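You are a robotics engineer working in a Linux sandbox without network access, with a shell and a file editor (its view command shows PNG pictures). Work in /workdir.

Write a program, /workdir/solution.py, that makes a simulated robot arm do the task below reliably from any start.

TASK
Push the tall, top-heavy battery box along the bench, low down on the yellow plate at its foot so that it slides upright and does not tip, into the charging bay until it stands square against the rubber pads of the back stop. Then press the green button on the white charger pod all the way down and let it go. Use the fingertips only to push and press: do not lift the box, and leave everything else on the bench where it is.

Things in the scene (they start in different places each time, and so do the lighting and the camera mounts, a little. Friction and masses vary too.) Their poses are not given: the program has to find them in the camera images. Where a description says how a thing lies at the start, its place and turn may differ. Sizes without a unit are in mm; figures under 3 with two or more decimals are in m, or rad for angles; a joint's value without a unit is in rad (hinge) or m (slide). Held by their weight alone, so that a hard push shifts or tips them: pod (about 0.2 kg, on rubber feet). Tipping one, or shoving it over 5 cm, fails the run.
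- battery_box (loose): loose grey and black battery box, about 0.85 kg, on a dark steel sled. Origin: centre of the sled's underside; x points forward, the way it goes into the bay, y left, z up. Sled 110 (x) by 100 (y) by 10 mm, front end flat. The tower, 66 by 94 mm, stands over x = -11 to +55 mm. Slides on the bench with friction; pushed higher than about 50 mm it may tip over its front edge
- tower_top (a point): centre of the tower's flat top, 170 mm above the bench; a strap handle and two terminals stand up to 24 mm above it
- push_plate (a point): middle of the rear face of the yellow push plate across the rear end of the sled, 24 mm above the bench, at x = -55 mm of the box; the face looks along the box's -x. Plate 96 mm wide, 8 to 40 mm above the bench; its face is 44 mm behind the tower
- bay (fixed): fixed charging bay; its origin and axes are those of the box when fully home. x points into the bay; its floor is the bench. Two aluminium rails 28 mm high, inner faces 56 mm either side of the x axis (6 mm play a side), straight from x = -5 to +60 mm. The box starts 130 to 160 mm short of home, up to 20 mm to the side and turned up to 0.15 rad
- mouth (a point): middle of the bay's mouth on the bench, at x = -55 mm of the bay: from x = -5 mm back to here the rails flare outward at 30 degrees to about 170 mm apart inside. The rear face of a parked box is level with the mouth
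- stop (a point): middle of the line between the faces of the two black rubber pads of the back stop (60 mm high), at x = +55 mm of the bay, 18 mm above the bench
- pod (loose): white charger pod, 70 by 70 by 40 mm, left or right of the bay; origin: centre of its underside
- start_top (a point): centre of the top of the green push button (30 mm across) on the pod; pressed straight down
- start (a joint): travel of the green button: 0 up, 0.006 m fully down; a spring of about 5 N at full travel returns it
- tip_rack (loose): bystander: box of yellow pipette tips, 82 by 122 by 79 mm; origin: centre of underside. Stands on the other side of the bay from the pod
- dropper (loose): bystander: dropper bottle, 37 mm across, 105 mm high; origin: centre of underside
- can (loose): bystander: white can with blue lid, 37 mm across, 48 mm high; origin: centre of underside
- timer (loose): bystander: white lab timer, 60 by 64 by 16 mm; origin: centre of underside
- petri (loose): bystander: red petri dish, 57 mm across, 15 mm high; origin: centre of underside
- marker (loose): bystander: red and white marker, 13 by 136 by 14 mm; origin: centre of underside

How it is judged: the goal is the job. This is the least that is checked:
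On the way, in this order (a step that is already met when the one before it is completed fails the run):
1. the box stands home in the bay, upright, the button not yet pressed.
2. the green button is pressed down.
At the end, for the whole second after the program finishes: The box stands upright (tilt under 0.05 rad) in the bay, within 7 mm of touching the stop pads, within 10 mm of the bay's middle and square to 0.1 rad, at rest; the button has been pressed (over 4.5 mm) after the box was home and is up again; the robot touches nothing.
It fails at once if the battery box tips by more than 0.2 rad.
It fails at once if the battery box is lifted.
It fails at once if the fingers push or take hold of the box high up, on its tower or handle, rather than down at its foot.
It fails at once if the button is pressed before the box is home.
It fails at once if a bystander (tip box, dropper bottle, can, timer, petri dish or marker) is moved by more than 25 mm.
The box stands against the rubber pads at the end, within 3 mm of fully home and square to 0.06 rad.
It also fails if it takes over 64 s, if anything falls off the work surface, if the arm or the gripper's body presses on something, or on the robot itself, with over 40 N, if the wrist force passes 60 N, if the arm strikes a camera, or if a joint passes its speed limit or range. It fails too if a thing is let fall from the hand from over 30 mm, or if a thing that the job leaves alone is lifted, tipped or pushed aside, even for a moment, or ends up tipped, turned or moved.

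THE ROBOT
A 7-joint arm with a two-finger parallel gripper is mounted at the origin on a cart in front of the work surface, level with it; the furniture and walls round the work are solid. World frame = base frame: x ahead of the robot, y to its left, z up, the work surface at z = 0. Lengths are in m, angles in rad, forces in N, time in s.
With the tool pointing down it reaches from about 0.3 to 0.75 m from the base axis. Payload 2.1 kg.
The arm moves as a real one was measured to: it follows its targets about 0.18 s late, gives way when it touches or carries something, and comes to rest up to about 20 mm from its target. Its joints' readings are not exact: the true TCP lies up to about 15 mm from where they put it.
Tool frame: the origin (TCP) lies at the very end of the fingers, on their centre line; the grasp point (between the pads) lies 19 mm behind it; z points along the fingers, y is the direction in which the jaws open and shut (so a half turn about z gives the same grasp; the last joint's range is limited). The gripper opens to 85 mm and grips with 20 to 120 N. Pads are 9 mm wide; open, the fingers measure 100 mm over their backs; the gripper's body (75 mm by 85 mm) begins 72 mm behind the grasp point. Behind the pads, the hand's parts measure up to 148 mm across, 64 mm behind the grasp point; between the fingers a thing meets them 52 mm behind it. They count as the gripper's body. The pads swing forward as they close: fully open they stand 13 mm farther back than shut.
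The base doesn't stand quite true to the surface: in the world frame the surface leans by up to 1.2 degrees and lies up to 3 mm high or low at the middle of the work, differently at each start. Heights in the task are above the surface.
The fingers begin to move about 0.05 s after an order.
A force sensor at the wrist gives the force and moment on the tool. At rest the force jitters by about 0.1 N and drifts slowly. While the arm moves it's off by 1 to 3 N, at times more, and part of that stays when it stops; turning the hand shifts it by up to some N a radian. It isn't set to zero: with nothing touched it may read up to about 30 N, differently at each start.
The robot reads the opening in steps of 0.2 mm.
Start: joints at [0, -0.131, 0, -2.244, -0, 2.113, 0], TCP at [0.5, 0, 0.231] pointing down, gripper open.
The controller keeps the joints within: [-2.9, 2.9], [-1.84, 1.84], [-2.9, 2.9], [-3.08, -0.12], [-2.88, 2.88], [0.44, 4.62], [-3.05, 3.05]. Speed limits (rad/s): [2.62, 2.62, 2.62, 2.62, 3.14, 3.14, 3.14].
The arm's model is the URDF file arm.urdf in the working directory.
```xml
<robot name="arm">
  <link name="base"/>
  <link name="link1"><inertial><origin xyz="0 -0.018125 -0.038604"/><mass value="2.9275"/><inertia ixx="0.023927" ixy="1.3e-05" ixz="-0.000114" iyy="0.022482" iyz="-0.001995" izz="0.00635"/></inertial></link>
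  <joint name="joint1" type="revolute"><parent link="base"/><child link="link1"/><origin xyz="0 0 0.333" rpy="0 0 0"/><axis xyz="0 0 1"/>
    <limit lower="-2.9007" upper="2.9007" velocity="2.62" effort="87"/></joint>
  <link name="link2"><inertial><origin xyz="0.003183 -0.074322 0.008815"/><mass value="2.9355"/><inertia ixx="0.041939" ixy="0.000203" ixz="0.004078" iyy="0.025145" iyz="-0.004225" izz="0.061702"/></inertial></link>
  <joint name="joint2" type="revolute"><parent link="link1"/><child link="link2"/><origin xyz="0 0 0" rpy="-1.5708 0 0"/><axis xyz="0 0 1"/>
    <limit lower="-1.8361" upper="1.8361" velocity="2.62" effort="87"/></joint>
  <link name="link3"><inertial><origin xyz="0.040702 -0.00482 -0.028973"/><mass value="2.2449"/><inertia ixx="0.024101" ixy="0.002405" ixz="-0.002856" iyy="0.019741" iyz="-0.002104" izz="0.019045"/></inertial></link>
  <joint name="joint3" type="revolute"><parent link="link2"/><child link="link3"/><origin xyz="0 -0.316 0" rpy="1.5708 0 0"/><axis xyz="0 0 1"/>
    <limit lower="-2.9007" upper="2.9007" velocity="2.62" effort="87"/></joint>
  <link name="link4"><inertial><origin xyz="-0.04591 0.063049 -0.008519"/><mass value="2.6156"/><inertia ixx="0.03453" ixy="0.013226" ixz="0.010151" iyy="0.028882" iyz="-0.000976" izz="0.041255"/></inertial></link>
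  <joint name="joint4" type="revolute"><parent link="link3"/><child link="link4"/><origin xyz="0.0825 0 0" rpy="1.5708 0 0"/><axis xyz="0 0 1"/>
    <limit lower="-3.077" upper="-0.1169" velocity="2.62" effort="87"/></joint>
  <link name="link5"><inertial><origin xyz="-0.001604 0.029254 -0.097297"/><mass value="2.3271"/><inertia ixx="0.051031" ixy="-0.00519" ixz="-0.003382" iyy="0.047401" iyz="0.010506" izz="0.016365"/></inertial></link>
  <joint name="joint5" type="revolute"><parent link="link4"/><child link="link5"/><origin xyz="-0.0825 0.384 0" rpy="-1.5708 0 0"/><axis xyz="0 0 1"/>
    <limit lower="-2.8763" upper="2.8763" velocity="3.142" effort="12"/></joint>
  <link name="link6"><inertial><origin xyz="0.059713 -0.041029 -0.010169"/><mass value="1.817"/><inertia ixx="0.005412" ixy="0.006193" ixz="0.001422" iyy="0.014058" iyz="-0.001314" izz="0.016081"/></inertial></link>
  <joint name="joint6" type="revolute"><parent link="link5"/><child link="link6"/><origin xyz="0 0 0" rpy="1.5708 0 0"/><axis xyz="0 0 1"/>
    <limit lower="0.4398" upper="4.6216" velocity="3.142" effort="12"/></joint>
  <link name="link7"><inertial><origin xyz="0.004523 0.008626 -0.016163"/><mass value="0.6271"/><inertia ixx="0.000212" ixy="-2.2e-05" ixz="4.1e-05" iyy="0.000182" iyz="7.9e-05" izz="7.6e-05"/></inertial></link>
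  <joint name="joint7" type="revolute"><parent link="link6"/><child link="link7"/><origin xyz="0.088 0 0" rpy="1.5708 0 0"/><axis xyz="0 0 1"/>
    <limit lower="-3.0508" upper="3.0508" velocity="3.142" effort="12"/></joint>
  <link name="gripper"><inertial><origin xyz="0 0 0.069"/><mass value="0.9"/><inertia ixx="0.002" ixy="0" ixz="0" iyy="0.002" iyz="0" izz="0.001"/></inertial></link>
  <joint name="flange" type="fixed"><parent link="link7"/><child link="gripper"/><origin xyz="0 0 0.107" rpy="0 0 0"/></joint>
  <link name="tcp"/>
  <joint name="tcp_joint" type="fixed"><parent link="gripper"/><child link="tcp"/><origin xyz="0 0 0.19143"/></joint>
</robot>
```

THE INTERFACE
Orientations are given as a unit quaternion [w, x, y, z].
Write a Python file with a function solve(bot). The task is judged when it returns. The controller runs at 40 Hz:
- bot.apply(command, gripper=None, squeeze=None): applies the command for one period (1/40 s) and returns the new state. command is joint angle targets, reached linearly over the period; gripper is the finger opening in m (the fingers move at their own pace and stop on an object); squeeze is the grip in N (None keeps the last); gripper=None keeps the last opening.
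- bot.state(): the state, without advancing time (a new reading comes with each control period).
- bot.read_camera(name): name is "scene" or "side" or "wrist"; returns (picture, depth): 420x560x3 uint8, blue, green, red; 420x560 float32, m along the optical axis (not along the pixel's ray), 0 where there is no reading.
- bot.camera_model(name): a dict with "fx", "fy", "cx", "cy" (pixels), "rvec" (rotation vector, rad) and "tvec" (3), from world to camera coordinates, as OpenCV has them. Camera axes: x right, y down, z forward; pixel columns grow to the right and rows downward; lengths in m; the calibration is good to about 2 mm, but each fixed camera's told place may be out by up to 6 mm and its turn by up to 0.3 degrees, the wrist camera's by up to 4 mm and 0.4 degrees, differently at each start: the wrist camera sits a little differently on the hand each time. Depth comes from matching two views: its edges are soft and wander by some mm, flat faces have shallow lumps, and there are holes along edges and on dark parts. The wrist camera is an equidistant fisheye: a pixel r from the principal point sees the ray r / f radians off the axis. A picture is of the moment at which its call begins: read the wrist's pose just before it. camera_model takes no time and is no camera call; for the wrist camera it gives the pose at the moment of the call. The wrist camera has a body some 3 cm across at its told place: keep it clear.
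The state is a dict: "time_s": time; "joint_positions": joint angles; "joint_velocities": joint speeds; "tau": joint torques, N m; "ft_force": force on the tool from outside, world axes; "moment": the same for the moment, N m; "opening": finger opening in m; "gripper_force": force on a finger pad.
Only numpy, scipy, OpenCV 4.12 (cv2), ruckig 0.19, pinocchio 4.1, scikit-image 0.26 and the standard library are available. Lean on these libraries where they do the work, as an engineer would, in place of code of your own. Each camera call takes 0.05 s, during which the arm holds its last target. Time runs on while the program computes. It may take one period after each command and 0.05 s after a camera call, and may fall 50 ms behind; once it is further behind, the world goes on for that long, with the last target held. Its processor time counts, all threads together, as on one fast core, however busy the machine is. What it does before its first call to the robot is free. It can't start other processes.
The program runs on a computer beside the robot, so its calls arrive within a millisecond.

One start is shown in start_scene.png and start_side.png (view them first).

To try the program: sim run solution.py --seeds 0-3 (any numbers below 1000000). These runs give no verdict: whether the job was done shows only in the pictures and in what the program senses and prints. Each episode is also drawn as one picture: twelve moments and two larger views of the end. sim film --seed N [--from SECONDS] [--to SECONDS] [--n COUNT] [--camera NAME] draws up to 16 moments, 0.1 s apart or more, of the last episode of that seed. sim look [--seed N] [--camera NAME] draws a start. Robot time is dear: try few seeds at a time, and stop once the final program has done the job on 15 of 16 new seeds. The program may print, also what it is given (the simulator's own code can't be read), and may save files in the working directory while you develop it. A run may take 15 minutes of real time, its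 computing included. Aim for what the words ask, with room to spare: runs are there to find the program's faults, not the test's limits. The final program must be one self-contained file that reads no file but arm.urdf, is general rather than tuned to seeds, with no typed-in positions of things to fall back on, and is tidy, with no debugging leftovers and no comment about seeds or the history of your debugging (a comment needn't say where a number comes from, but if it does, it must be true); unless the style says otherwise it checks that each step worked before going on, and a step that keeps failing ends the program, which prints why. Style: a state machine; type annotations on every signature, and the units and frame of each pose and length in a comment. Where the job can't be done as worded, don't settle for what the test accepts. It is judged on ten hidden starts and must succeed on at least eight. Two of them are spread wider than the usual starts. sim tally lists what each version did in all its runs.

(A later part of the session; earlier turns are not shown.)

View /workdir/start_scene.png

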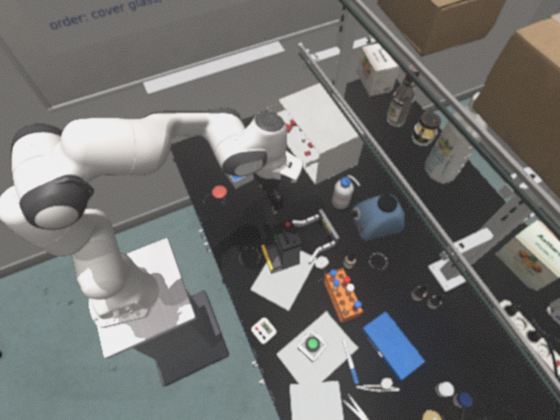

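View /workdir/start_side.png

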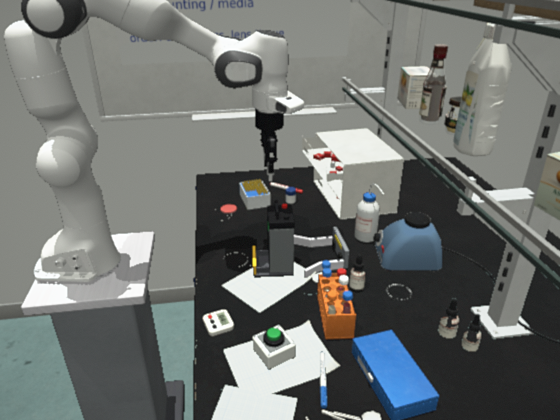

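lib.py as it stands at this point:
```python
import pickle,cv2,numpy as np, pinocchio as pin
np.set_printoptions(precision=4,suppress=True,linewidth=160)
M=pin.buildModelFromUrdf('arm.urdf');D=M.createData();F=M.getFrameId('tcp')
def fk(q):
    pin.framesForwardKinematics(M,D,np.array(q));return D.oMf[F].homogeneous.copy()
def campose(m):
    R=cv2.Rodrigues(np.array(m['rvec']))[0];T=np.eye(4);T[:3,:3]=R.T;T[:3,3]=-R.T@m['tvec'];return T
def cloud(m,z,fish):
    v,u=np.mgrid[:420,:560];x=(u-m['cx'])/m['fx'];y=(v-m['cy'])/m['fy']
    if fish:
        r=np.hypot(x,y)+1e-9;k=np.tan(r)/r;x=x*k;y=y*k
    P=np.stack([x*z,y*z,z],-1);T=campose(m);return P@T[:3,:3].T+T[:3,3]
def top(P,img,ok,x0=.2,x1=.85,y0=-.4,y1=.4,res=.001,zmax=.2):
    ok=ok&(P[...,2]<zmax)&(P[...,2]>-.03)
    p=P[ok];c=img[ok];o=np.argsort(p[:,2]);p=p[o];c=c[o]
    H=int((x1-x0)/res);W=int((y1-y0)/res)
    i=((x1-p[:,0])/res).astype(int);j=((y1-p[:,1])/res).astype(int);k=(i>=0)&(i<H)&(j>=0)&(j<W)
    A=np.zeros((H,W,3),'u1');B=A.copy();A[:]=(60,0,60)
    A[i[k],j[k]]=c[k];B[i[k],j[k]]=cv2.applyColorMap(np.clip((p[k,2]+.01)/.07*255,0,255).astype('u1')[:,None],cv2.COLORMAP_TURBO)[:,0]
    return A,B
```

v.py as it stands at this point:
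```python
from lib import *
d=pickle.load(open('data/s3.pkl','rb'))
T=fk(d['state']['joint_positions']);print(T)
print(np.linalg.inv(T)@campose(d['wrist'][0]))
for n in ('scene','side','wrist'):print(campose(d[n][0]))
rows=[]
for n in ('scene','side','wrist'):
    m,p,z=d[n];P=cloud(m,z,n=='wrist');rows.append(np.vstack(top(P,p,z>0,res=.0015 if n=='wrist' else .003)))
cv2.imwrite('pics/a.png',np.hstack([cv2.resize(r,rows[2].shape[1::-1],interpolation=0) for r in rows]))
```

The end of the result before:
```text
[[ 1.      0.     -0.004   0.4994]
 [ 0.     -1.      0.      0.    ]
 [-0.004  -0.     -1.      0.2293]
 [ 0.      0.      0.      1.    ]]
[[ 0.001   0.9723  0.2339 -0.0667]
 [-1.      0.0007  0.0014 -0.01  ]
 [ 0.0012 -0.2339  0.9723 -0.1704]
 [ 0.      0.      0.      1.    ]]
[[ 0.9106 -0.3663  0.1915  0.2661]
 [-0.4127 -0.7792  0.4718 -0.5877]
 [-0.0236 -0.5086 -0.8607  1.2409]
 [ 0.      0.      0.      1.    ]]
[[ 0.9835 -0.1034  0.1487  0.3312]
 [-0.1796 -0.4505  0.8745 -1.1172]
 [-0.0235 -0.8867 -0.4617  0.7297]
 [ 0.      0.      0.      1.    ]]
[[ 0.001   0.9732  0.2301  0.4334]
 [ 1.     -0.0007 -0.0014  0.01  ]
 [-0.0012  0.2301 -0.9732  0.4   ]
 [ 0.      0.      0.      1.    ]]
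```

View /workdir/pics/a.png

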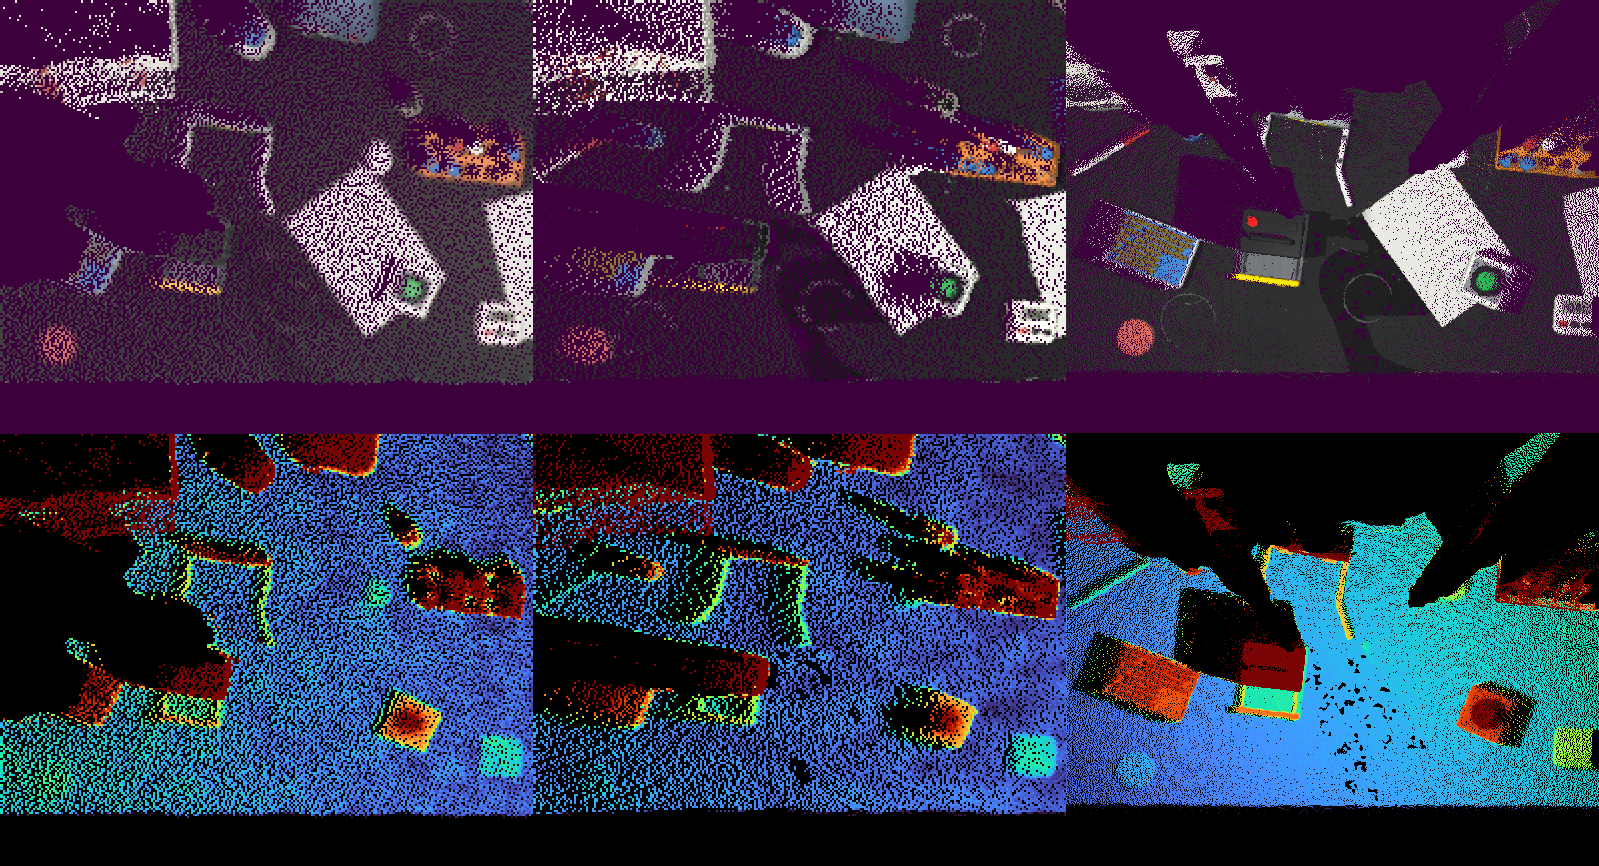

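```bash
cd /workdir; cat > v.py <<'E'
from lib import *
for k in range(4):
  d=pickle.load(open(f'data/s{k}.pkl','rb'))
  P=np.vstack([cloud(d[n][0],d[n][2],False)[d[n][2]>0] for n in ('scene','side')])
  for z0 in np.arange(.12,.9,.1):
    s=P[(P[:,2]>z0)&(P[:,2]<z0+.1)&(abs(P[:,1])<.4)&(P[:,0]>.64)]
    if len(s)>10: print(k,round(z0,2),np.percentile(s[:,0],[.5,3]),len(s))
from scipy.spatial.transform import Rotation as Ro
def ik(T,q):
    q=q.copy()
    for i in range(200):
        C=fk(q);e=np.r_[T[:3,3]-C[:3,3],pin.log3(T[:3,:3]@C[:3,:3].T)]
        J=pin.computeFrameJacobian(M,D,q,F,pin.LOCAL_WORLD_ALIGNED);q+=.5*np.linalg.pinv(J)@e
    return q
q0=np.array([0,-.131,0,-2.244,0,2.113,0])
for x in (.33,.36,.4,.6):
  for t in (0,.2,.35):
    for z in (.02,.1,.25):
      T=np.eye(4);T[:3,:3]=Ro.from_euler('y',-t).as_matrix()@np.diag([1,-1,-1]);T[:3,3]=x,0,z
      print(x,t,z,ik(T,q0))
E
python3 v.py
```

```text
0 0.12 [0.693  0.7052] 8837
0 0.22 [0.676  0.8305] 556
0 0.32 [0.8275 0.8295] 7697
0 0.42 [0.9248 0.927 ] 6405
0 0.52 [0.8666 0.889 ] 2739
0 0.62 [0.8239 0.8256] 8798
0 0.72 [0.8745 0.8755] 6589
0 0.82 [0.8767 0.8782] 1458
1 0.12 [0.6929 0.7077] 8557
1 0.22 [0.6518 0.8286] 533
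1 0.32 [0.8246 0.8268] 7589
1 0.42 [0.9197 0.9217] 6445
1 0.52 [0.8609 0.88  ] 2694
1 0.62 [0.8157 0.8174] 9198
1 0.72 [0.8655 0.8666] 8149
1 0.82 [0.8654 0.8665] 1072
2 0.12 [0.6949 0.7102] 8623
2 0.22 [0.6629 0.8405] 762
2 0.32 [0.8395 0.8411] 8628
2 0.42 [0.9394 0.9409] 6364
2 0.52 [0.873  0.8922] 2457
2 0.62 [0.8429 0.8443] 8791
2 0.72 [0.8956 0.8967] 7219
2 0.82 [0.8981 0.8993] 1510
3 0.12 [0.6927 0.7058] 8765
3 0.22 [0.6511 0.8308] 502
3 0.32 [0.8288 0.8316] 8021
3 0.42 [0.9278 0.93  ] 6631
3 0.52 [0.8634 0.8892] 2652
3 0.62 [0.8297 0.8314] 7596
3 0.72 [0.8816 0.8826] 5559
3 0.82 [0.883 0.884] 1219
0.33 0 0.02 [-0.     -0.1246 -0.     -2.9453 -0.      2.8207  0.    ]
0.33 0 0.1 [-0.     -0.4262 -0.     -2.9199 -0.      2.4937  0.    ]
0.33 0 0.25 [-0.     -0.7082 -0.     -2.6912 -0.      1.983  -0.    ]
0.33 0.2 0.02 [-0.     -0.151   0.     -3.1111 -0.      3.1602  0.    ]
0.33 0.2 0.1 [-0.     -0.5749 -0.     -3.1085 -0.      2.7336  0.    ]
0.33 0.2 0.25 [-0.     -0.9265 -0.     -2.872  -0.      2.1455 -0.    ]
0.33 0.35 0.02 [-0.     -0.0674  0.     -3.2052  0.      3.4877 -0.    ]
0.33 0.35 0.1 [-0.     -0.6523 -0.     -3.2431 -0.      2.9408 -0.    ]
0.33 0.35 0.25 [-0.     -1.1022 -0.     -3.0101 -0.      2.2579 -0.    ]
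0.36 0 0.02 [-0.     -0.0518 -0.     -2.853  -0.      2.8012  0.    ]
0.36 0 0.1 [-0.     -0.3228 -0.     -2.8301 -0.      2.5073  0.    ]
0.36 0 0.25 [-0.     -0.5983 -0.     -2.6175 -0.      2.0193 -0.    ]
0.36 0.2 0.02 [-0.0001 -0.0811  0.     -3.0208 -0.0001  3.1396  0.    ]
0.36 0.2 0.1 [-0.     -0.4476 -0.     -3.0185 -0.      2.7709  0.    ]
0.36 0.2 0.25 [-0.     -0.7969 -0.     -2.805  -0.      2.208  -0.    ]
0.36 0.35 0.02 [-0.0001 -0.0181  0.     -3.1185  0.      3.4504 -0.    ]
0.36 0.35 0.1 [-0.     -0.4989 -0.     -3.1497 -0.      3.0008  0.    ]
0.36 0.35 0.25 [-0.     -0.9484 -0.     -2.9466 -0.      2.3482 -0.    ]
0.4 0 0.02 [-0.      0.0387 -0.     -2.7281 -0.      2.7668  0.    ]
0.4 0 0.1 [-0.     -0.1996 -0.     -2.7077 -0.      2.5081  0.    ]
0.4 0 0.25 [-0.     -0.4609 -0.     -2.5121 -0.      2.0512  0.    ]
0.4 0.2 0.02 [-0.      0.0038  0.     -2.8996 -0.0001  3.1034  0.    ]
0.4 0.2 0.1 [-0.     -0.3064 -0.     -2.8977 -0.      2.7913  0.    ]
0.4 0.2 0.25 [-0.     -0.6393 -0.     -2.7078 -0.      2.2684  0.    ]
0.4 0.35 0.02 [-0.0001  0.0466  0.0001 -3.0018  0.      3.3984 -0.    ]
0.4 0.35 0.1 [-0.     -0.3427  0.     -3.0273 -0.      3.0346  0.    ]
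0.4 0.35 0.25 [-0.     -0.7663 -0.     -2.8531 -0.      2.4368  0.    ]
0.6 0 0.02 [-0.      0.47   -0.     -2.0322 -0.      2.5023  0.    ]
0.6 0 0.1 [-0.      0.3238 -0.     -2.0164 -0.      2.3402  0.    ]
0.6 0 0.25 [-0.      0.149   0.     -1.8511 -0.      2.0001  0.    ]
0.6 0.2 0.02 [-0.      0.3966 -0.     -2.2457 -0.      2.8422  0.    ]
0.6 0.2 0.1 [-0.      0.2218 -0.     -2.2444 -0.      2.6662  0.    ]
0.6 0.2 0.25 [-0.     -0.0021 -0.     -2.1062 -0.      2.3041  0.    ]
0.6 0.35 0.02 [ 0.      0.383  -0.     -2.3745 -0.      3.1075  0.    ]
0.6 0.35 0.1 [-0.      0.1818 -0.     -2.3896 -0.      2.9214  0.    ]
0.6 0.35 0.25 [-0.     -0.089  -0.     -2.2769 -0.      2.5379  0.    ]
```

```bash
cd /workdir; cat > exp1.py <<'E'
import numpy as np, pickle, cv2, pinocchio as pin
from collections import deque
from scipy.spatial.transform import Rotation as Ro
M=pin.buildModelFromUrdf('arm.urdf');D=M.createData();F=M.getFrameId('tcp')
def fk(q):
    pin.framesForwardKinematics(M,D,np.array(q));return D.oMf[F].homogeneous.copy()
def pose(p):
    T=np.eye(4);T[:3,:3]=Ro.from_euler('ZY',[p[3],-p[4]]).as_matrix()@np.diag([1,-1,-1]);T[:3,3]=p[:3];return T
def ik(T,q):
    q=q.copy()
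    for i in range(4):
        C=fk(q);e=np.r_[T[:3,3]-C[:3,3],pin.log3(T[:3,:3]@C[:3,:3].T)]
        J=pin.computeFrameJacobian(M,D,q,F,pin.LOCAL_WORLD_ALIGNED);q+=np.linalg.pinv(J)@e
    return q
def campose(m):
    R=cv2.Rodrigues(np.array(m['rvec']))[0];T=np.eye(4);T[:3,:3]=R.T;T[:3,3]=-R.T@m['tvec'];return T
def cloud(m,z):
    v,u=np.mgrid[:420,:560];x=(u-m['cx'])/m['fx'];y=(v-m['cy'])/m['fy']
    r=np.hypot(x,y)+1e-9;k=np.tan(r)/r;x=x*k;y=y*k
    P=np.stack([x*z,y*z,z],-1);T=campose(m);return P@T[:3,:3].T+T[:3,3]
def solve(bot):
    s=bot.state();S=dict(q=s['joint_positions'].copy(),b=np.zeros(7));S['p']=np.r_[fk(S['q'])[:3,3],0,0]
    H=deque([S['q']]*8,8);log=[];views=[]
    def step(p,ki,g=None):
        S['p']=p;S['q']=ik(pose(p),S['q']);H.append(S['q'])
        s=bot.apply(S['q']+S['b'],gripper=g)
        S['b']=np.clip(S['b']+ki*.025*(H[0]-s['joint_positions']),-.08,.08)
        log.append(dict(s,ref=p,qref=S['q'],b=S['b']))
    def move(p,T,hold,ki,g=None):
        a=S['p'];p=np.array(p,float)
        for t in np.linspace(0,1,int(T*40)+1)[1:]:step(a+(p-a)*(t**3*(10-15*t+6*t*t)),ki,g)
        for i in range(int(hold*40)):step(p,ki)
    def look():
        m=bot.camera_model('wrist');p,z=bot.read_camera('wrist');views.append((m,p,z,bot.state()));return m,p,z
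    def plate(m,p,z):
        P=cloud(m,z);h=cv2.cvtColor(p,cv2.COLOR_BGR2HSV)
        k=(h[...,0]>18)&(h[...,0]<34)&(h[...,1]>150)&(h[...,2]>50)&(z>0)&(P[...,2]<.06)
        n,l,st,_=cv2.connectedComponentsWithStats(k.astype('u1'));Q=P[l==1+np.argmax(st[1:,4])]
        c=Q.mean(0);d=np.linalg.svd(Q[:,:2]-c[:2],full_matrices=False)[2][0];d*=np.sign(d[1]);print(c,d)
        return c,np.arctan2(-d[0],d[1])
    c,y=plate(*look());u=np.array([np.cos(y),np.sin(y),0])
    move([.5,0,.29,0,0],1,0,2)
    move([*(c+u*.14)[:2],.28,y,0],1.5,1.5,2);look()
    move([*(c-u*.035)[:2],.26,y,.1],2,0,2,.06)
    move([*(c-u*.035)[:2],.08,y,.17],2,1.5,2);c,y=plate(*look());u=np.array([np.cos(y),np.sin(y),0])
    move([*(c-u*.03)[:2],c[2]-.012,y,.17],1.5,1.5,2);look()
    move([*(c+u*.05)[:2],c[2]-.012,y,.17],3,1,2);look()
    move([*(c+u*.02)[:2],c[2]-.012,y,.17],1,1,2);look()
    pickle.dump((log,views),open(f'data/e{int(abs(log[0]["ft_force"][0])*1e4)}.pkl','wb'))
E
sim run exp1.py --seeds 0-1; ls data pics
```

```text
seed 0: ran (20.1 s)
  peaks (forces smoothed over 0.04 s; joint_speed as a share of its limit): {'wrist_N': 20.62, 'joint_speed': 0.26}
  printed:
    [0.429757   0.09621504 0.03926635] [0.12278934 0.99243276]
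    [0.42515664 0.10458496 0.03631597] [0.09578303 0.99540224]
seed 1: ran (20.1 s)
  peaks (forces smoothed over 0.04 s; joint_speed as a share of its limit): {'wrist_N': 36.72, 'joint_speed': 0.52}
  printed:
    [0.43157904 0.01174823 0.03923554] [-0.15054847  0.98860263]
    [ 0.46188684 -0.15311387  0.05773137] [-0.59855066  0.80108496]
seed 0 drawn, picture: /workdir/pics/film_6_0.png
seed 1 drawn, picture: /workdir/pics/film_6_1.png
2 run
data:
e26939.pkl
e8933.pkl
s0.pkl
s1.pkl
s2.pkl
s3.pkl

pics:
a.png
b.png
film_6_0.png
film_6_1.png
```

```bash
cd /workdir; cat > v.py <<'E'
from lib import *
rows=[]
for f in ('e26939','e8933'):
    log,views=pickle.load(open(f'data/{f}.pkl','rb'))
    rows+=[np.hstack([v[1] for v in views[:3]]),np.hstack([v[1] for v in views[3:]])]
    if f=='e26939':
      for l in log[::8]:
        T=fk(l['joint_positions']);print(round(l['time_s'],2),l['ref'][:3],np.round((T[:3,3]-l['ref'][:3])*1e3,1),np.round(l['ft_force']-log[0]['ft_force'],1),np.round(l['b']*1e3),np.round((l['qref']-l['joint_positions'])*1e3))
cv2.imwrite('pics/a.png',np.vstack(rows))
E
python3 v.py
```

View /workdir/pics/a.png

View /workdir/pics/film_6_0.png

```text
0.07 [0.4994 0.     0.2293] [ 0. -0. -0.] [0. 0. 0.] [ 0. -0.  0.  0. -0. -0.  0.] [ 0. -3.  0. -4. -0.  5.  0.]
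0.28 [0.4995 0.     0.2341] [-0.4  0.  -5.2] [-0.1 -0.  -0. ] [-0. -0.  0. -0. -0.  1.  0.] [-0. -8.  0.  4. -0. -7.  0.]
0.47 [0.4996 0.     0.2513] [ -0.3   0.  -22.1] [-0.1 -0.3 -0.7] [-0. -3.  0. -0. -0. -0.  0.] [ -0. -23.   0.  32.   0. -51.   0.]
0.68 [0.4998 0.     0.2733] [  2.    0.  -32.7] [-1.3  0.5 -0.2] [ -0.  -9.   0.   5.  -0. -11.   0.] [ -0. -32.   0.  51.  -0. -84.   0.]
0.88 [0.5    0.     0.2875] [  1.9  -0.  -19.5] [-0.1 -0.1 -0.3] [ -0. -14.   0.  11.  -0. -23.   0.] [ -0. -16.   0.  34.  -0. -53.  -0.]
1.07 [0.5  0.   0.29] [ 0.4  0.  -0.3] [-0.4  0.8  1. ] [ -0. -14.   0.  14.  -0. -28.   0.] [ -0.   6.  -0.   9.  -0. -11.   0.]
1.27 [0.5018 0.0021 0.2897] [-2.3 -2.1  4. ] [-0.2 -0.   0.1] [ -0. -11.   0.  15.  -0. -29.   0.] [ 1. 16.  3.  8.  0. -0.  7.]
1.48 [0.5097 0.0112 0.2886] [-10.4 -10.5   4.9] [-0.2 -0.2  0.1] [  0.  -5.   0.  17.   0. -29.   2.] [ 8. 40. 12. 32.  2.  1. 38.]
1.68 [0.5238 0.0274 0.2865] [-20.2 -18.6   5.6] [-0.7 -0.8  0.2] [  1.   5.   2.  25.   1. -29.   8.] [13. 70. 20. 63.  3.  2. 68.]
1.88 [0.5407 0.0469 0.2841] [-23.  -19.5   4.9] [ 0.2 -0.3  0.4] [  2.  16.   3.  34.   2. -28.  15.] [13. 77. 19. 76.  2. -1. 71.]
2.08 [0.5559 0.0643 0.2819] [-18.6 -15.    2. ] [ 0.5  0.  -0.2] [  1.  25.   3.  43.   3. -28.  19.] [10. 61. 14. 67. -1. -5. 57.]
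2.27 [0.5655 0.0754 0.2805] [-9.3 -7.8 -1.5] [1.7 0.9 0.5] [  0.  28.   3.  48.   3. -29.  21.] [ 6. 29.  7. 40. -3. -9. 35.]
2.48 [0.5686 0.0789 0.28  ] [ 0.5 -0.9 -3.4] [ 0.6  0.4 -0.3] [ -0.  25.   3.  49.   2. -32.  22.] [  2.  -2.   2.   7.  -4. -10.  12.]
2.67 [0.5687 0.079  0.28  ] [ 4.3  1.3 -2.5] [ 1.1 -0.1 -0.2] [ -0.  20.   3.  45.   1. -35.  23.] [  0. -15.   0. -12.  -4.  -3.   2.]
2.88 [0.5687 0.079  0.28  ] [ 4.4  1.3 -0.8] [ 0.8 -0.3 -0.1] [ -0.  14.   4.  39.  -1. -35.  24.] [  0. -15.   0. -16.  -4.   2.  -0.]
3.08 [0.5687 0.079  0.28  ] [ 4.   1.3 -0.9] [ 0.9 -0.   0. ] [ -0.   8.   4.  33.  -3. -34.  24.] [  0. -15.   0. -16.  -4.   4.  -0.]
3.27 [0.5687 0.079  0.28  ] [ 3.8  1.2 -0.9] [ 0.9 -0.  -0.2] [  0.   3.   4.  26.  -5. -32.  23.] [  0. -15.   0. -16.  -4.   4.  -0.]
3.48 [0.5687 0.079  0.28  ] [ 3.7  1.2 -0.9] [ 1.  -0.2  0.1] [  0.  -3.   4.  19.  -6. -30.  23.] [  0. -15.   0. -16.  -4.   4.  -0.]
3.67 [0.5687 0.079  0.28  ] [ 3.7  1.2 -0.9] [ 0.8  0.1 -0.1] [  0.  -9.   4.  13.  -8. -28.  23.] [  0. -15.   0. -16.  -4.   5.  -0.]
3.88 [0.5687 0.079  0.28  ] [ 3.5  1.3 -0.2] [ 1.  -0.2  0. ] [  0. -15.   4.   6. -10. -26.  23.] [  0. -13.   0. -16.  -4.   6.  -0.]
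4.12 [0.5687 0.079  0.28  ] [3.1 1.3 1.3] [ 0.8 -0.3  0.1] [  1. -19.   4.  -0. -12. -24.  23.] [  0. -10.   0. -17.  -4.   7.  -0.]
4.33 [0.5666 0.0793 0.2798] [4.9 1.1 2.1] [ 0.8 -0.  -0.2] [  1. -23.   4.  -7. -14. -21.  23.] [  1. -16.   0. -26.  -4.  12.   1.]
4.53 [0.5569 0.0805 0.2786] [10.7 -0.2  2. ] [ 1.5  0.6 -0.2] [  1. -27.   4. -13. -15. -17.  23.] [  3. -41.   2. -58.  -3.  29.   5.]
4.72 [0.5374 0.0829 0.2764] [17.4 -2.   2.4] [ 1.5 -0.2  0.1] [  1. -32.   4. -22. -17.  -8.  24.] [   5.  -76.    4. -104.   -1.   59.   11.]
4.92 [0.5098 0.0863 0.2732] [26.3 -2.8  3.4] [ 1.6 -0.   0.8] [  2. -41.   4. -34. -17.   5.  25.] [   7. -103.    6. -134.    4.   66.   13.]
5.12 [0.4778 0.0903 0.2695] [31.  -3.3  3.3] [-1.  -0.3 -0.9] [  2. -50.   4. -47. -16.  15.  26.] [   9. -115.    8. -137.   10.   54.   13.]
5.33 [0.4464 0.0942 0.2659] [28.9 -4.7  2.1] [ 0.7 -0.1 -1.1] [  2. -57.   3. -55. -13.  22.  25.] [  11. -106.    8. -114.   19.   36.   11.]
5.53 [0.4205 0.0974 0.2629] [21.4 -6.9  0.3] [ 0.4 -0.5  1.2] [  2. -61.   3. -58.  -7.  25.  23.] [ 11. -80.   8. -76.  28.  16.   6.]
5.72 [0.4035 0.0995 0.261 ] [11.2 -7.4 -1.7] [ 1.4 -1.1  0.9] [  2. -60.   3. -54.   2.  26.  20.] [  9. -43.   6. -33.  25.   2.   3.]
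5.92 [0.396  0.1004 0.2601] [ 1.4 -6.2 -2.7] [ 1.2 -0.1  1.3] [  2. -54.   3. -46.   8.  23.  19.] [ 5. -4.  3.  4. 15. -6.  1.]
6.12 [0.395  0.1005 0.26  ] [-4.2 -4.8 -2.4] [0.6 0.1 0.1] [  3. -46.   3. -36.  11.  20.  19.] [ 3. 21.  1. 24.  7. -9.  0.]
6.33 [0.395  0.1005 0.2579] [-4.3 -3.7  0.1] [ 0.8 -0.5  0.5] [  4. -37.   4. -26.  13.  16.  19.] [ 2. 24.  1. 20.  2. -3.  1.]
6.53 [0.395  0.1005 0.2478] [-3.5 -2.8 10.2] [ 0.7 -0.5  0.4] [  5. -27.   4. -17.  13.  13.  19.] [ 2. 30.  3. -2.  0. 25.  3.]
6.72 [0.395  0.1005 0.2276] [-2.6 -1.9 23.5] [ 1.5 -0.4  1.5] [  5. -17.   4. -12.  13.  13.  20.] [  1.  44.   5. -27.  -2.  63.   6.]
6.92 [0.395  0.1005 0.1989] [-1.3 -0.8 30.9] [-0.2  0.3  1.9] [ 6. -6.  4. -8. 13. 14. 20.] [ -1.  53.   8. -42.  -6.  91.   9.]
7.12 [0.395  0.1005 0.1658] [-0.5  0.8 31.9] [0.4 0.3 1.8] [ 6.  1.  4. -5. 11. 14. 21.] [ -6.  59.  12. -45. -15. 107.  15.]
7.33 [0.395  0.1005 0.1333] [-1.2  3.1 28.9] [2.2 0.4 0.5] [ 4.  4.  5. -4.  6. 14. 22.] [-17.  66.  18. -36. -31. 108.  22.]
7.53 [0.395  0.1005 0.1064] [-2.7  5.6 23. ] [ 1.1  0.6 -0. ] [-1.  6.  8. -2. -3. 13. 25.] [-31.  65.  23. -21. -49.  93.  30.]
7.72 [0.395  0.1005 0.0888] [-2.8  4.2 14.4] [ 0.1  0.5 -0.6] [ -8.   7.  11.  -1. -12.  13.  27.] [-32.  47.  20.  -9. -44.  63.  26.]
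7.92 [0.395  0.1005 0.0811] [-1.9  2.3  4.9] [0.7 1.  1. ] [-13.   7.  14.   0. -18.  14.  29.] [-19.  17.  12.  -4. -27.  28.  16.]
8.12 [0.395  0.1005 0.08  ] [-0.9  1.6 -1.5] [ 0.7 -0.1  0.3] [-17.   4.  16.  -1. -22.  15.  31.] [ -7.  -6.   4.  -4. -10.   4.   6.]
8.32 [0.395  0.1005 0.08  ] [-0.2  1.3 -2. ] [ 1.  -0.7  0.5] [-18.   1.  16.  -2. -25.  15.  32.] [-2. -9.  1. -4. -5. -0.  2.]
8.53 [0.395  0.1005 0.08  ] [ 0.1  1.2 -1.9] [ 0.7 -0.   0.4] [-19.  -3.  16.  -4. -26.  15.  32.] [-1. -9. -0. -4. -2. -1.  1.]
8.72 [0.395  0.1005 0.08  ] [ 0.4  0.9 -1.8] [ 1.2 -0.1  0.4] [-19.  -6.  16.  -5. -26.  14.  33.] [-0. -9. -0. -4. -1. -2.  0.]
8.93 [0.395  0.1005 0.08  ] [ 0.5  0.8 -1.8] [ 0.9 -0.2  0.6] [-19. -10.  16.  -7. -27.  13.  33.] [ 0. -9. -0. -4. -0. -2.  0.]
9.12 [0.395  0.1005 0.08  ] [ 0.5  0.7 -1.8] [ 0.9 -0.   0.6] [-18. -13.  16.  -9. -27.  12.  33.] [ 1. -9. -0. -4. -0. -2.  0.]
9.32 [0.395  0.1005 0.08  ] [ 0.5  0.7 -1.8] [ 0.9 -0.1  0.4] [-18. -17.  16. -10. -27.  11.  33.] [ 1. -9. -0. -4.  0. -2. -0.]
9.53 [0.395  0.1005 0.08  ] [ 0.5  0.7 -1.8] [ 1.1 -0.2  0.3] [-18. -21.  15. -12. -27.  10.  33.] [ 1. -9. -0. -4.  0. -2. -0.]
9.78 [0.395  0.1005 0.0797] [ 0.5  0.7 -1.5] [ 0.8 -0.3  0.5] [-18. -24.  15. -13. -27.   9.  33.] [ 0. -8. -0. -4. -0. -1.  0.]
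9.97 [0.395 0.101 0.076] [0.8 0.1 2.3] [ 0.5 -0.1  0.4] [-17. -27.  15. -15. -26.   8.  33.] [-4.  5.  3. -5. -7. 11.  5.]
10.18 [0.3951 0.1021 0.0669] [ 1.1 -1.5 11.1] [1.1 0.2 0.5] [-17. -28.  15. -16. -26.   9.  32.] [-11.  38.   9.  -1. -21.  35.  15.]
10.38 [0.3951 0.1038 0.0539] [-0.4 -3.7 19.6] [ 0.9 -0.5  0.5] [-18. -18.  15. -13. -25.  13.  32.] [-21.  78.  12.  12. -42.  52.  29.]
10.57 [0.3952 0.1055 0.0404] [-1.7 -4.1 19.9] [ 0.8 -0.6  1.2] [-19.  -2.  15.  -7. -23.  17.  30.] [-27.  85.  11.  22. -65.  48.  45.]
10.78 [0.3953 0.1067 0.0301] [-5.  -3.4 11.9] [ 0.  -1.   0.8] [-20.  11.  16.   1. -22.  18.  28.] [-20.  62.   2.  29. -72.  23.  51.]
10.97 [0.3953 0.1074 0.0251] [-7.7 -1.9  2.6] [ 0.8 -0.7  0.2] [-21.  18.  16.  10. -22.  14.  28.] [ -6.  29.  -4.  27. -44.  -0.  32.]
11.18 [0.3953 0.1075 0.0243] [-5.   0.3 -2.3] [ 0.  -0.  -0.3] [-21.  20.  15.  17. -24.  10.  29.] [  2.   1.  -5.  11. -13.  -7.   8.]
11.38 [0.3953 0.1075 0.0243] [-1.   1.8 -2. ] [ 0.7 -0.6  0.1] [-20.  18.  13.  19. -27.   7.  31.] [ 3. -7. -5.  0. -6. -7.  3.]
11.57 [0.3953 0.1075 0.0243] [ 0.7  2.2 -1.1] [ 0.8 -0.1  0.4] [-18.  15.  12.  18. -29.   5.  32.] [ 3. -7. -5. -2. -4. -7.  1.]
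11.78 [0.3953 0.1075 0.0243] [ 0.8  2.2 -1.1] [ 1.  -0.   0.4] [-17.  12.  10.  17. -30.   2.  32.] [ 3. -7. -5. -2. -2. -7.  0.]
11.97 [0.3953 0.1075 0.0243] [ 0.8  2.1 -1.1] [ 1.  -0.4  0.1] [-16.   9.   8.  16. -30.  -1.  32.] [ 3. -7. -5. -2. -1. -7.  0.]
12.18 [0.3953 0.1075 0.0243] [ 0.8  2.  -1.1] [ 0.9 -0.2  0.3] [-15.   6.   6.  15. -31.  -3.  32.] [ 3. -7. -5. -2. -1. -7. -0.]
12.38 [0.3953 0.1075 0.0243] [ 0.8  2.  -1.1] [ 0.8  0.1 -0. ] [-13.   3.   4.  14. -31.  -6.  32.] [ 4. -7. -5. -2. -1. -7. -0.]
12.57 [0.3953 0.1075 0.0243] [ 0.8  2.  -1.1] [ 0.9 -0.1  0.5] [-12.   1.   2.  13. -31.  -9.  32.] [ 4. -7. -5. -2. -0. -7. -0.]
12.82 [0.3953 0.1075 0.0243] [ 0.8  1.7 -1.1] [1.  0.1 0.2] [-10.  -2.   1.  12. -31. -12.  32.] [ 4. -7. -4. -2. -0. -7. -0.]
13.03 [0.3961 0.1074 0.0243] [ 0.1  1.4 -1.1] [ 1.  -0.4  0.2] [ -9.  -5.  -1.  11. -31. -14.  32.] [ 3. -5. -3. -0.  0. -8. -1.]
13.22 [0.3985 0.1071 0.0243] [-2.1  1.  -1.1] [ 0.6 -0.3  0.4] [ -8.  -7.  -2.  11. -31. -17.  31.] [  2.  -0.  -3.   7.   0. -10.  -3.]
13.43 [0.4029 0.1067 0.0243] [-4.4  1.  -0.1] [0.8 0.4 0.7] [ -7.  -8.  -2.  12. -31. -21.  30.] [  0.   9.  -3.  16.   0. -13.  -6.]
13.62 [0.4092 0.1061 0.0243] [-6.5  0.4  1.9] [ 0.2 -0.1 -0.3] [ -6.  -6.  -2.  15. -30. -24.  28.] [ -3.  22.  -3.  25.   0. -10. -12.]
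13.82 [0.4172 0.1053 0.0243] [-8.3 -0.1  4.5] [ 0.1 -0.3  0.4] [ -7.   1.  -2.  19. -30. -24.  25.] [ -6.  35.  -3.  32.   1.  -5. -19.]
14.03 [0.4265 0.1045 0.0243] [-9.6  0.3  4.5] [ 0.1 -0.5  0.4] [ -8.   9.  -3.  23. -29. -23.  18.] [ -6.  37.  -3.  35.   4.  -5. -27.]
14.22 [0.4364 0.1035 0.0243] [-13.2   0.7   3.5] [-2.5  0.4  3.8] [-10.  18.  -3.  28. -27. -21.   8.] [ -8.  39.  -5.  40.   6.  -1. -37.]
14.43 [0.4461 0.1026 0.0243] [-13.4   1.2   3.5] [-3.5  0.1  4.9] [-12.  27.  -4.  35. -25. -18.  -4.] [ -8.  39.  -5.  40.   8.  -2. -39.]
14.62 [0.4552 0.1017 0.0243] [-10.1   0.5   3. ] [-3.  -0.3  4.8] [-13.  34.  -5.  39. -22. -16. -14.] [ -5.  31.  -3.  33.  10.  -5. -28.]
14.82 [0.4628 0.101  0.0243] [-7.2 -0.2  0.7] [-3.6  0.4  5.1] [-13.  37.  -5.  42. -18. -15. -21.] [ -2.  17.  -0.  23.  12.  -7. -19.]
15.03 [0.4686 0.1004 0.0243] [-6.3 -1.3 -0.9] [-7.1 -0.5  8.7] [-13.  37.  -4.  42. -13. -15. -24.] [ -0.  10.   1.  16.  13.  -2. -14.]
15.22 [0.4725 0.1    0.0243] [-8.9 -2.3 -1. ] [-7.6 -0.4  8.1] [-12.  39.  -4.  44.  -8. -12. -28.] [ -1.  14.   0.  19.  14.   6. -14.]
15.43 [0.4744 0.0998 0.0243] [-8.8 -3.7 -1. ] [-8.5 -1.4  8.8] [-12.  43.  -4.  49.  -3.  -8. -33.] [  1.  14.   0.  18.  15.   9. -12.]
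15.62 [0.4749 0.0998 0.0243] [-7.1 -5.2 -1.1] [-9.2 -1.9  9.4] [-11.  47.  -4.  54.   3.  -3. -37.] [  3.  11.   2.  14.  15.  11. -10.]
15.82 [0.4749 0.0998 0.0243] [-6.1 -5.8 -1.1] [-11.   -2.7   9.8] [-10.  51.  -3.  59.   9.   1. -40.] [ 4.  9.  2. 11. 14. 12. -9.]
16.02 [0.4749 0.0998 0.0243] [-5.9 -5.8 -1. ] [-11.7  -3.8  10.5] [ -8.  55.  -2.  63.  14.   6. -43.] [ 4.  9.  2. 10. 10. 12. -5.]
16.23 [0.4749 0.0998 0.0243] [-5.6 -5.8 -1. ] [-12.8  -3.9  10.6] [ -7.  58.  -1.  67.  17.  11. -44.] [ 4.  9.  3. 10.  6. 12. -2.]
16.43 [0.4749 0.0998 0.0243] [-5.3 -5.8 -1. ] [-13.8  -4.9  11.1] [ -5.  62.   0.  71.  19.  16. -45.] [ 4.  8.  3.  9.  4. 12. -1.]
16.62 [0.4749 0.0998 0.0243] [-5.1 -5.8 -0.9] [-14.2  -5.3  11. ] [ -4.  65.   1.  75.  20.  21. -45.] [ 4.  8.  3.  9.  3. 12. -1.]
16.88 [0.4744 0.0998 0.0243] [-4.5 -5.8 -0.9] [-15.2  -5.6  11.6] [ -2.  68.   2.  78.  21.  26. -46.] [ 4.  7.  3.  7.  2. 13. -0.]
17.07 [0.469  0.1004 0.0243] [ 0.9 -6.3 -0.9] [-15.5  -5.5  11.5] [ -1.  71.   3.  80.  21.  31. -46.] [  6.  -4.   3. -10.   0.  19.   5.]
17.27 [0.4586 0.1014 0.0243] [11.3 -7.3 -0.9] [-14.2  -6.5  11.5] [  1.  71.   5.  78.  22.  37. -45.] [ 10. -25.   5. -41.  -2.  30.  16.]
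17.48 [0.449  0.1023 0.0243] [20.6 -6.7 -1.3] [-5.5 -4.9  2.4] [  5.  64.   6.  66.  21.  47. -40.] [ 12. -44.   7. -66.  -5.  32.  25.]
17.68 [0.4452 0.1027 0.0243] [24.7  6.5 -3. ] [-1.3  0.2  0.1] [  7.  47.   8.  46.  19.  48. -31.] [  3. -60.   3. -66.  -6. -11.  29.]
17.88 [0.4451 0.1027 0.0243] [23.5 16.8 -2.9] [1.  0.7 0.3] [  6.  23.   7.  22.  17.  37. -20.] [ -6. -62.  -4. -60.  -6. -32.  29.]
18.07 [0.4451 0.1027 0.0243] [17.  15.9 -6.2] [0.8 0.8 0.6] [ 3. -2.  6. -0. 15. 24. -8.] [ -7. -60.  -4. -49.  -6. -32.  29.]
18.27 [0.4451 0.1027 0.0243] [ 9.9 13.4 -6.1] [ 0.6 -0.1  0.4] [  0. -23.   4. -15.  13.  11.   2.] [ -7. -45.  -4. -29.  -6. -32.  22.]
18.48 [0.4451 0.1027 0.0243] [ 5.3  9.2 -2.8] [ 0.9 -0.   0.1] [ -2. -36.   3. -22.  11.  -1.   9.] [ -5. -23.  -2.  -9.  -6. -31.  13.]
18.68 [0.4451 0.1027 0.0243] [ 2.   4.4 -0.4] [1.  0.  0.4] [ -4. -42.   3. -23.   8. -12.  13.] [ -2.  -6.  -1.   1.  -6. -21.   8.]
```

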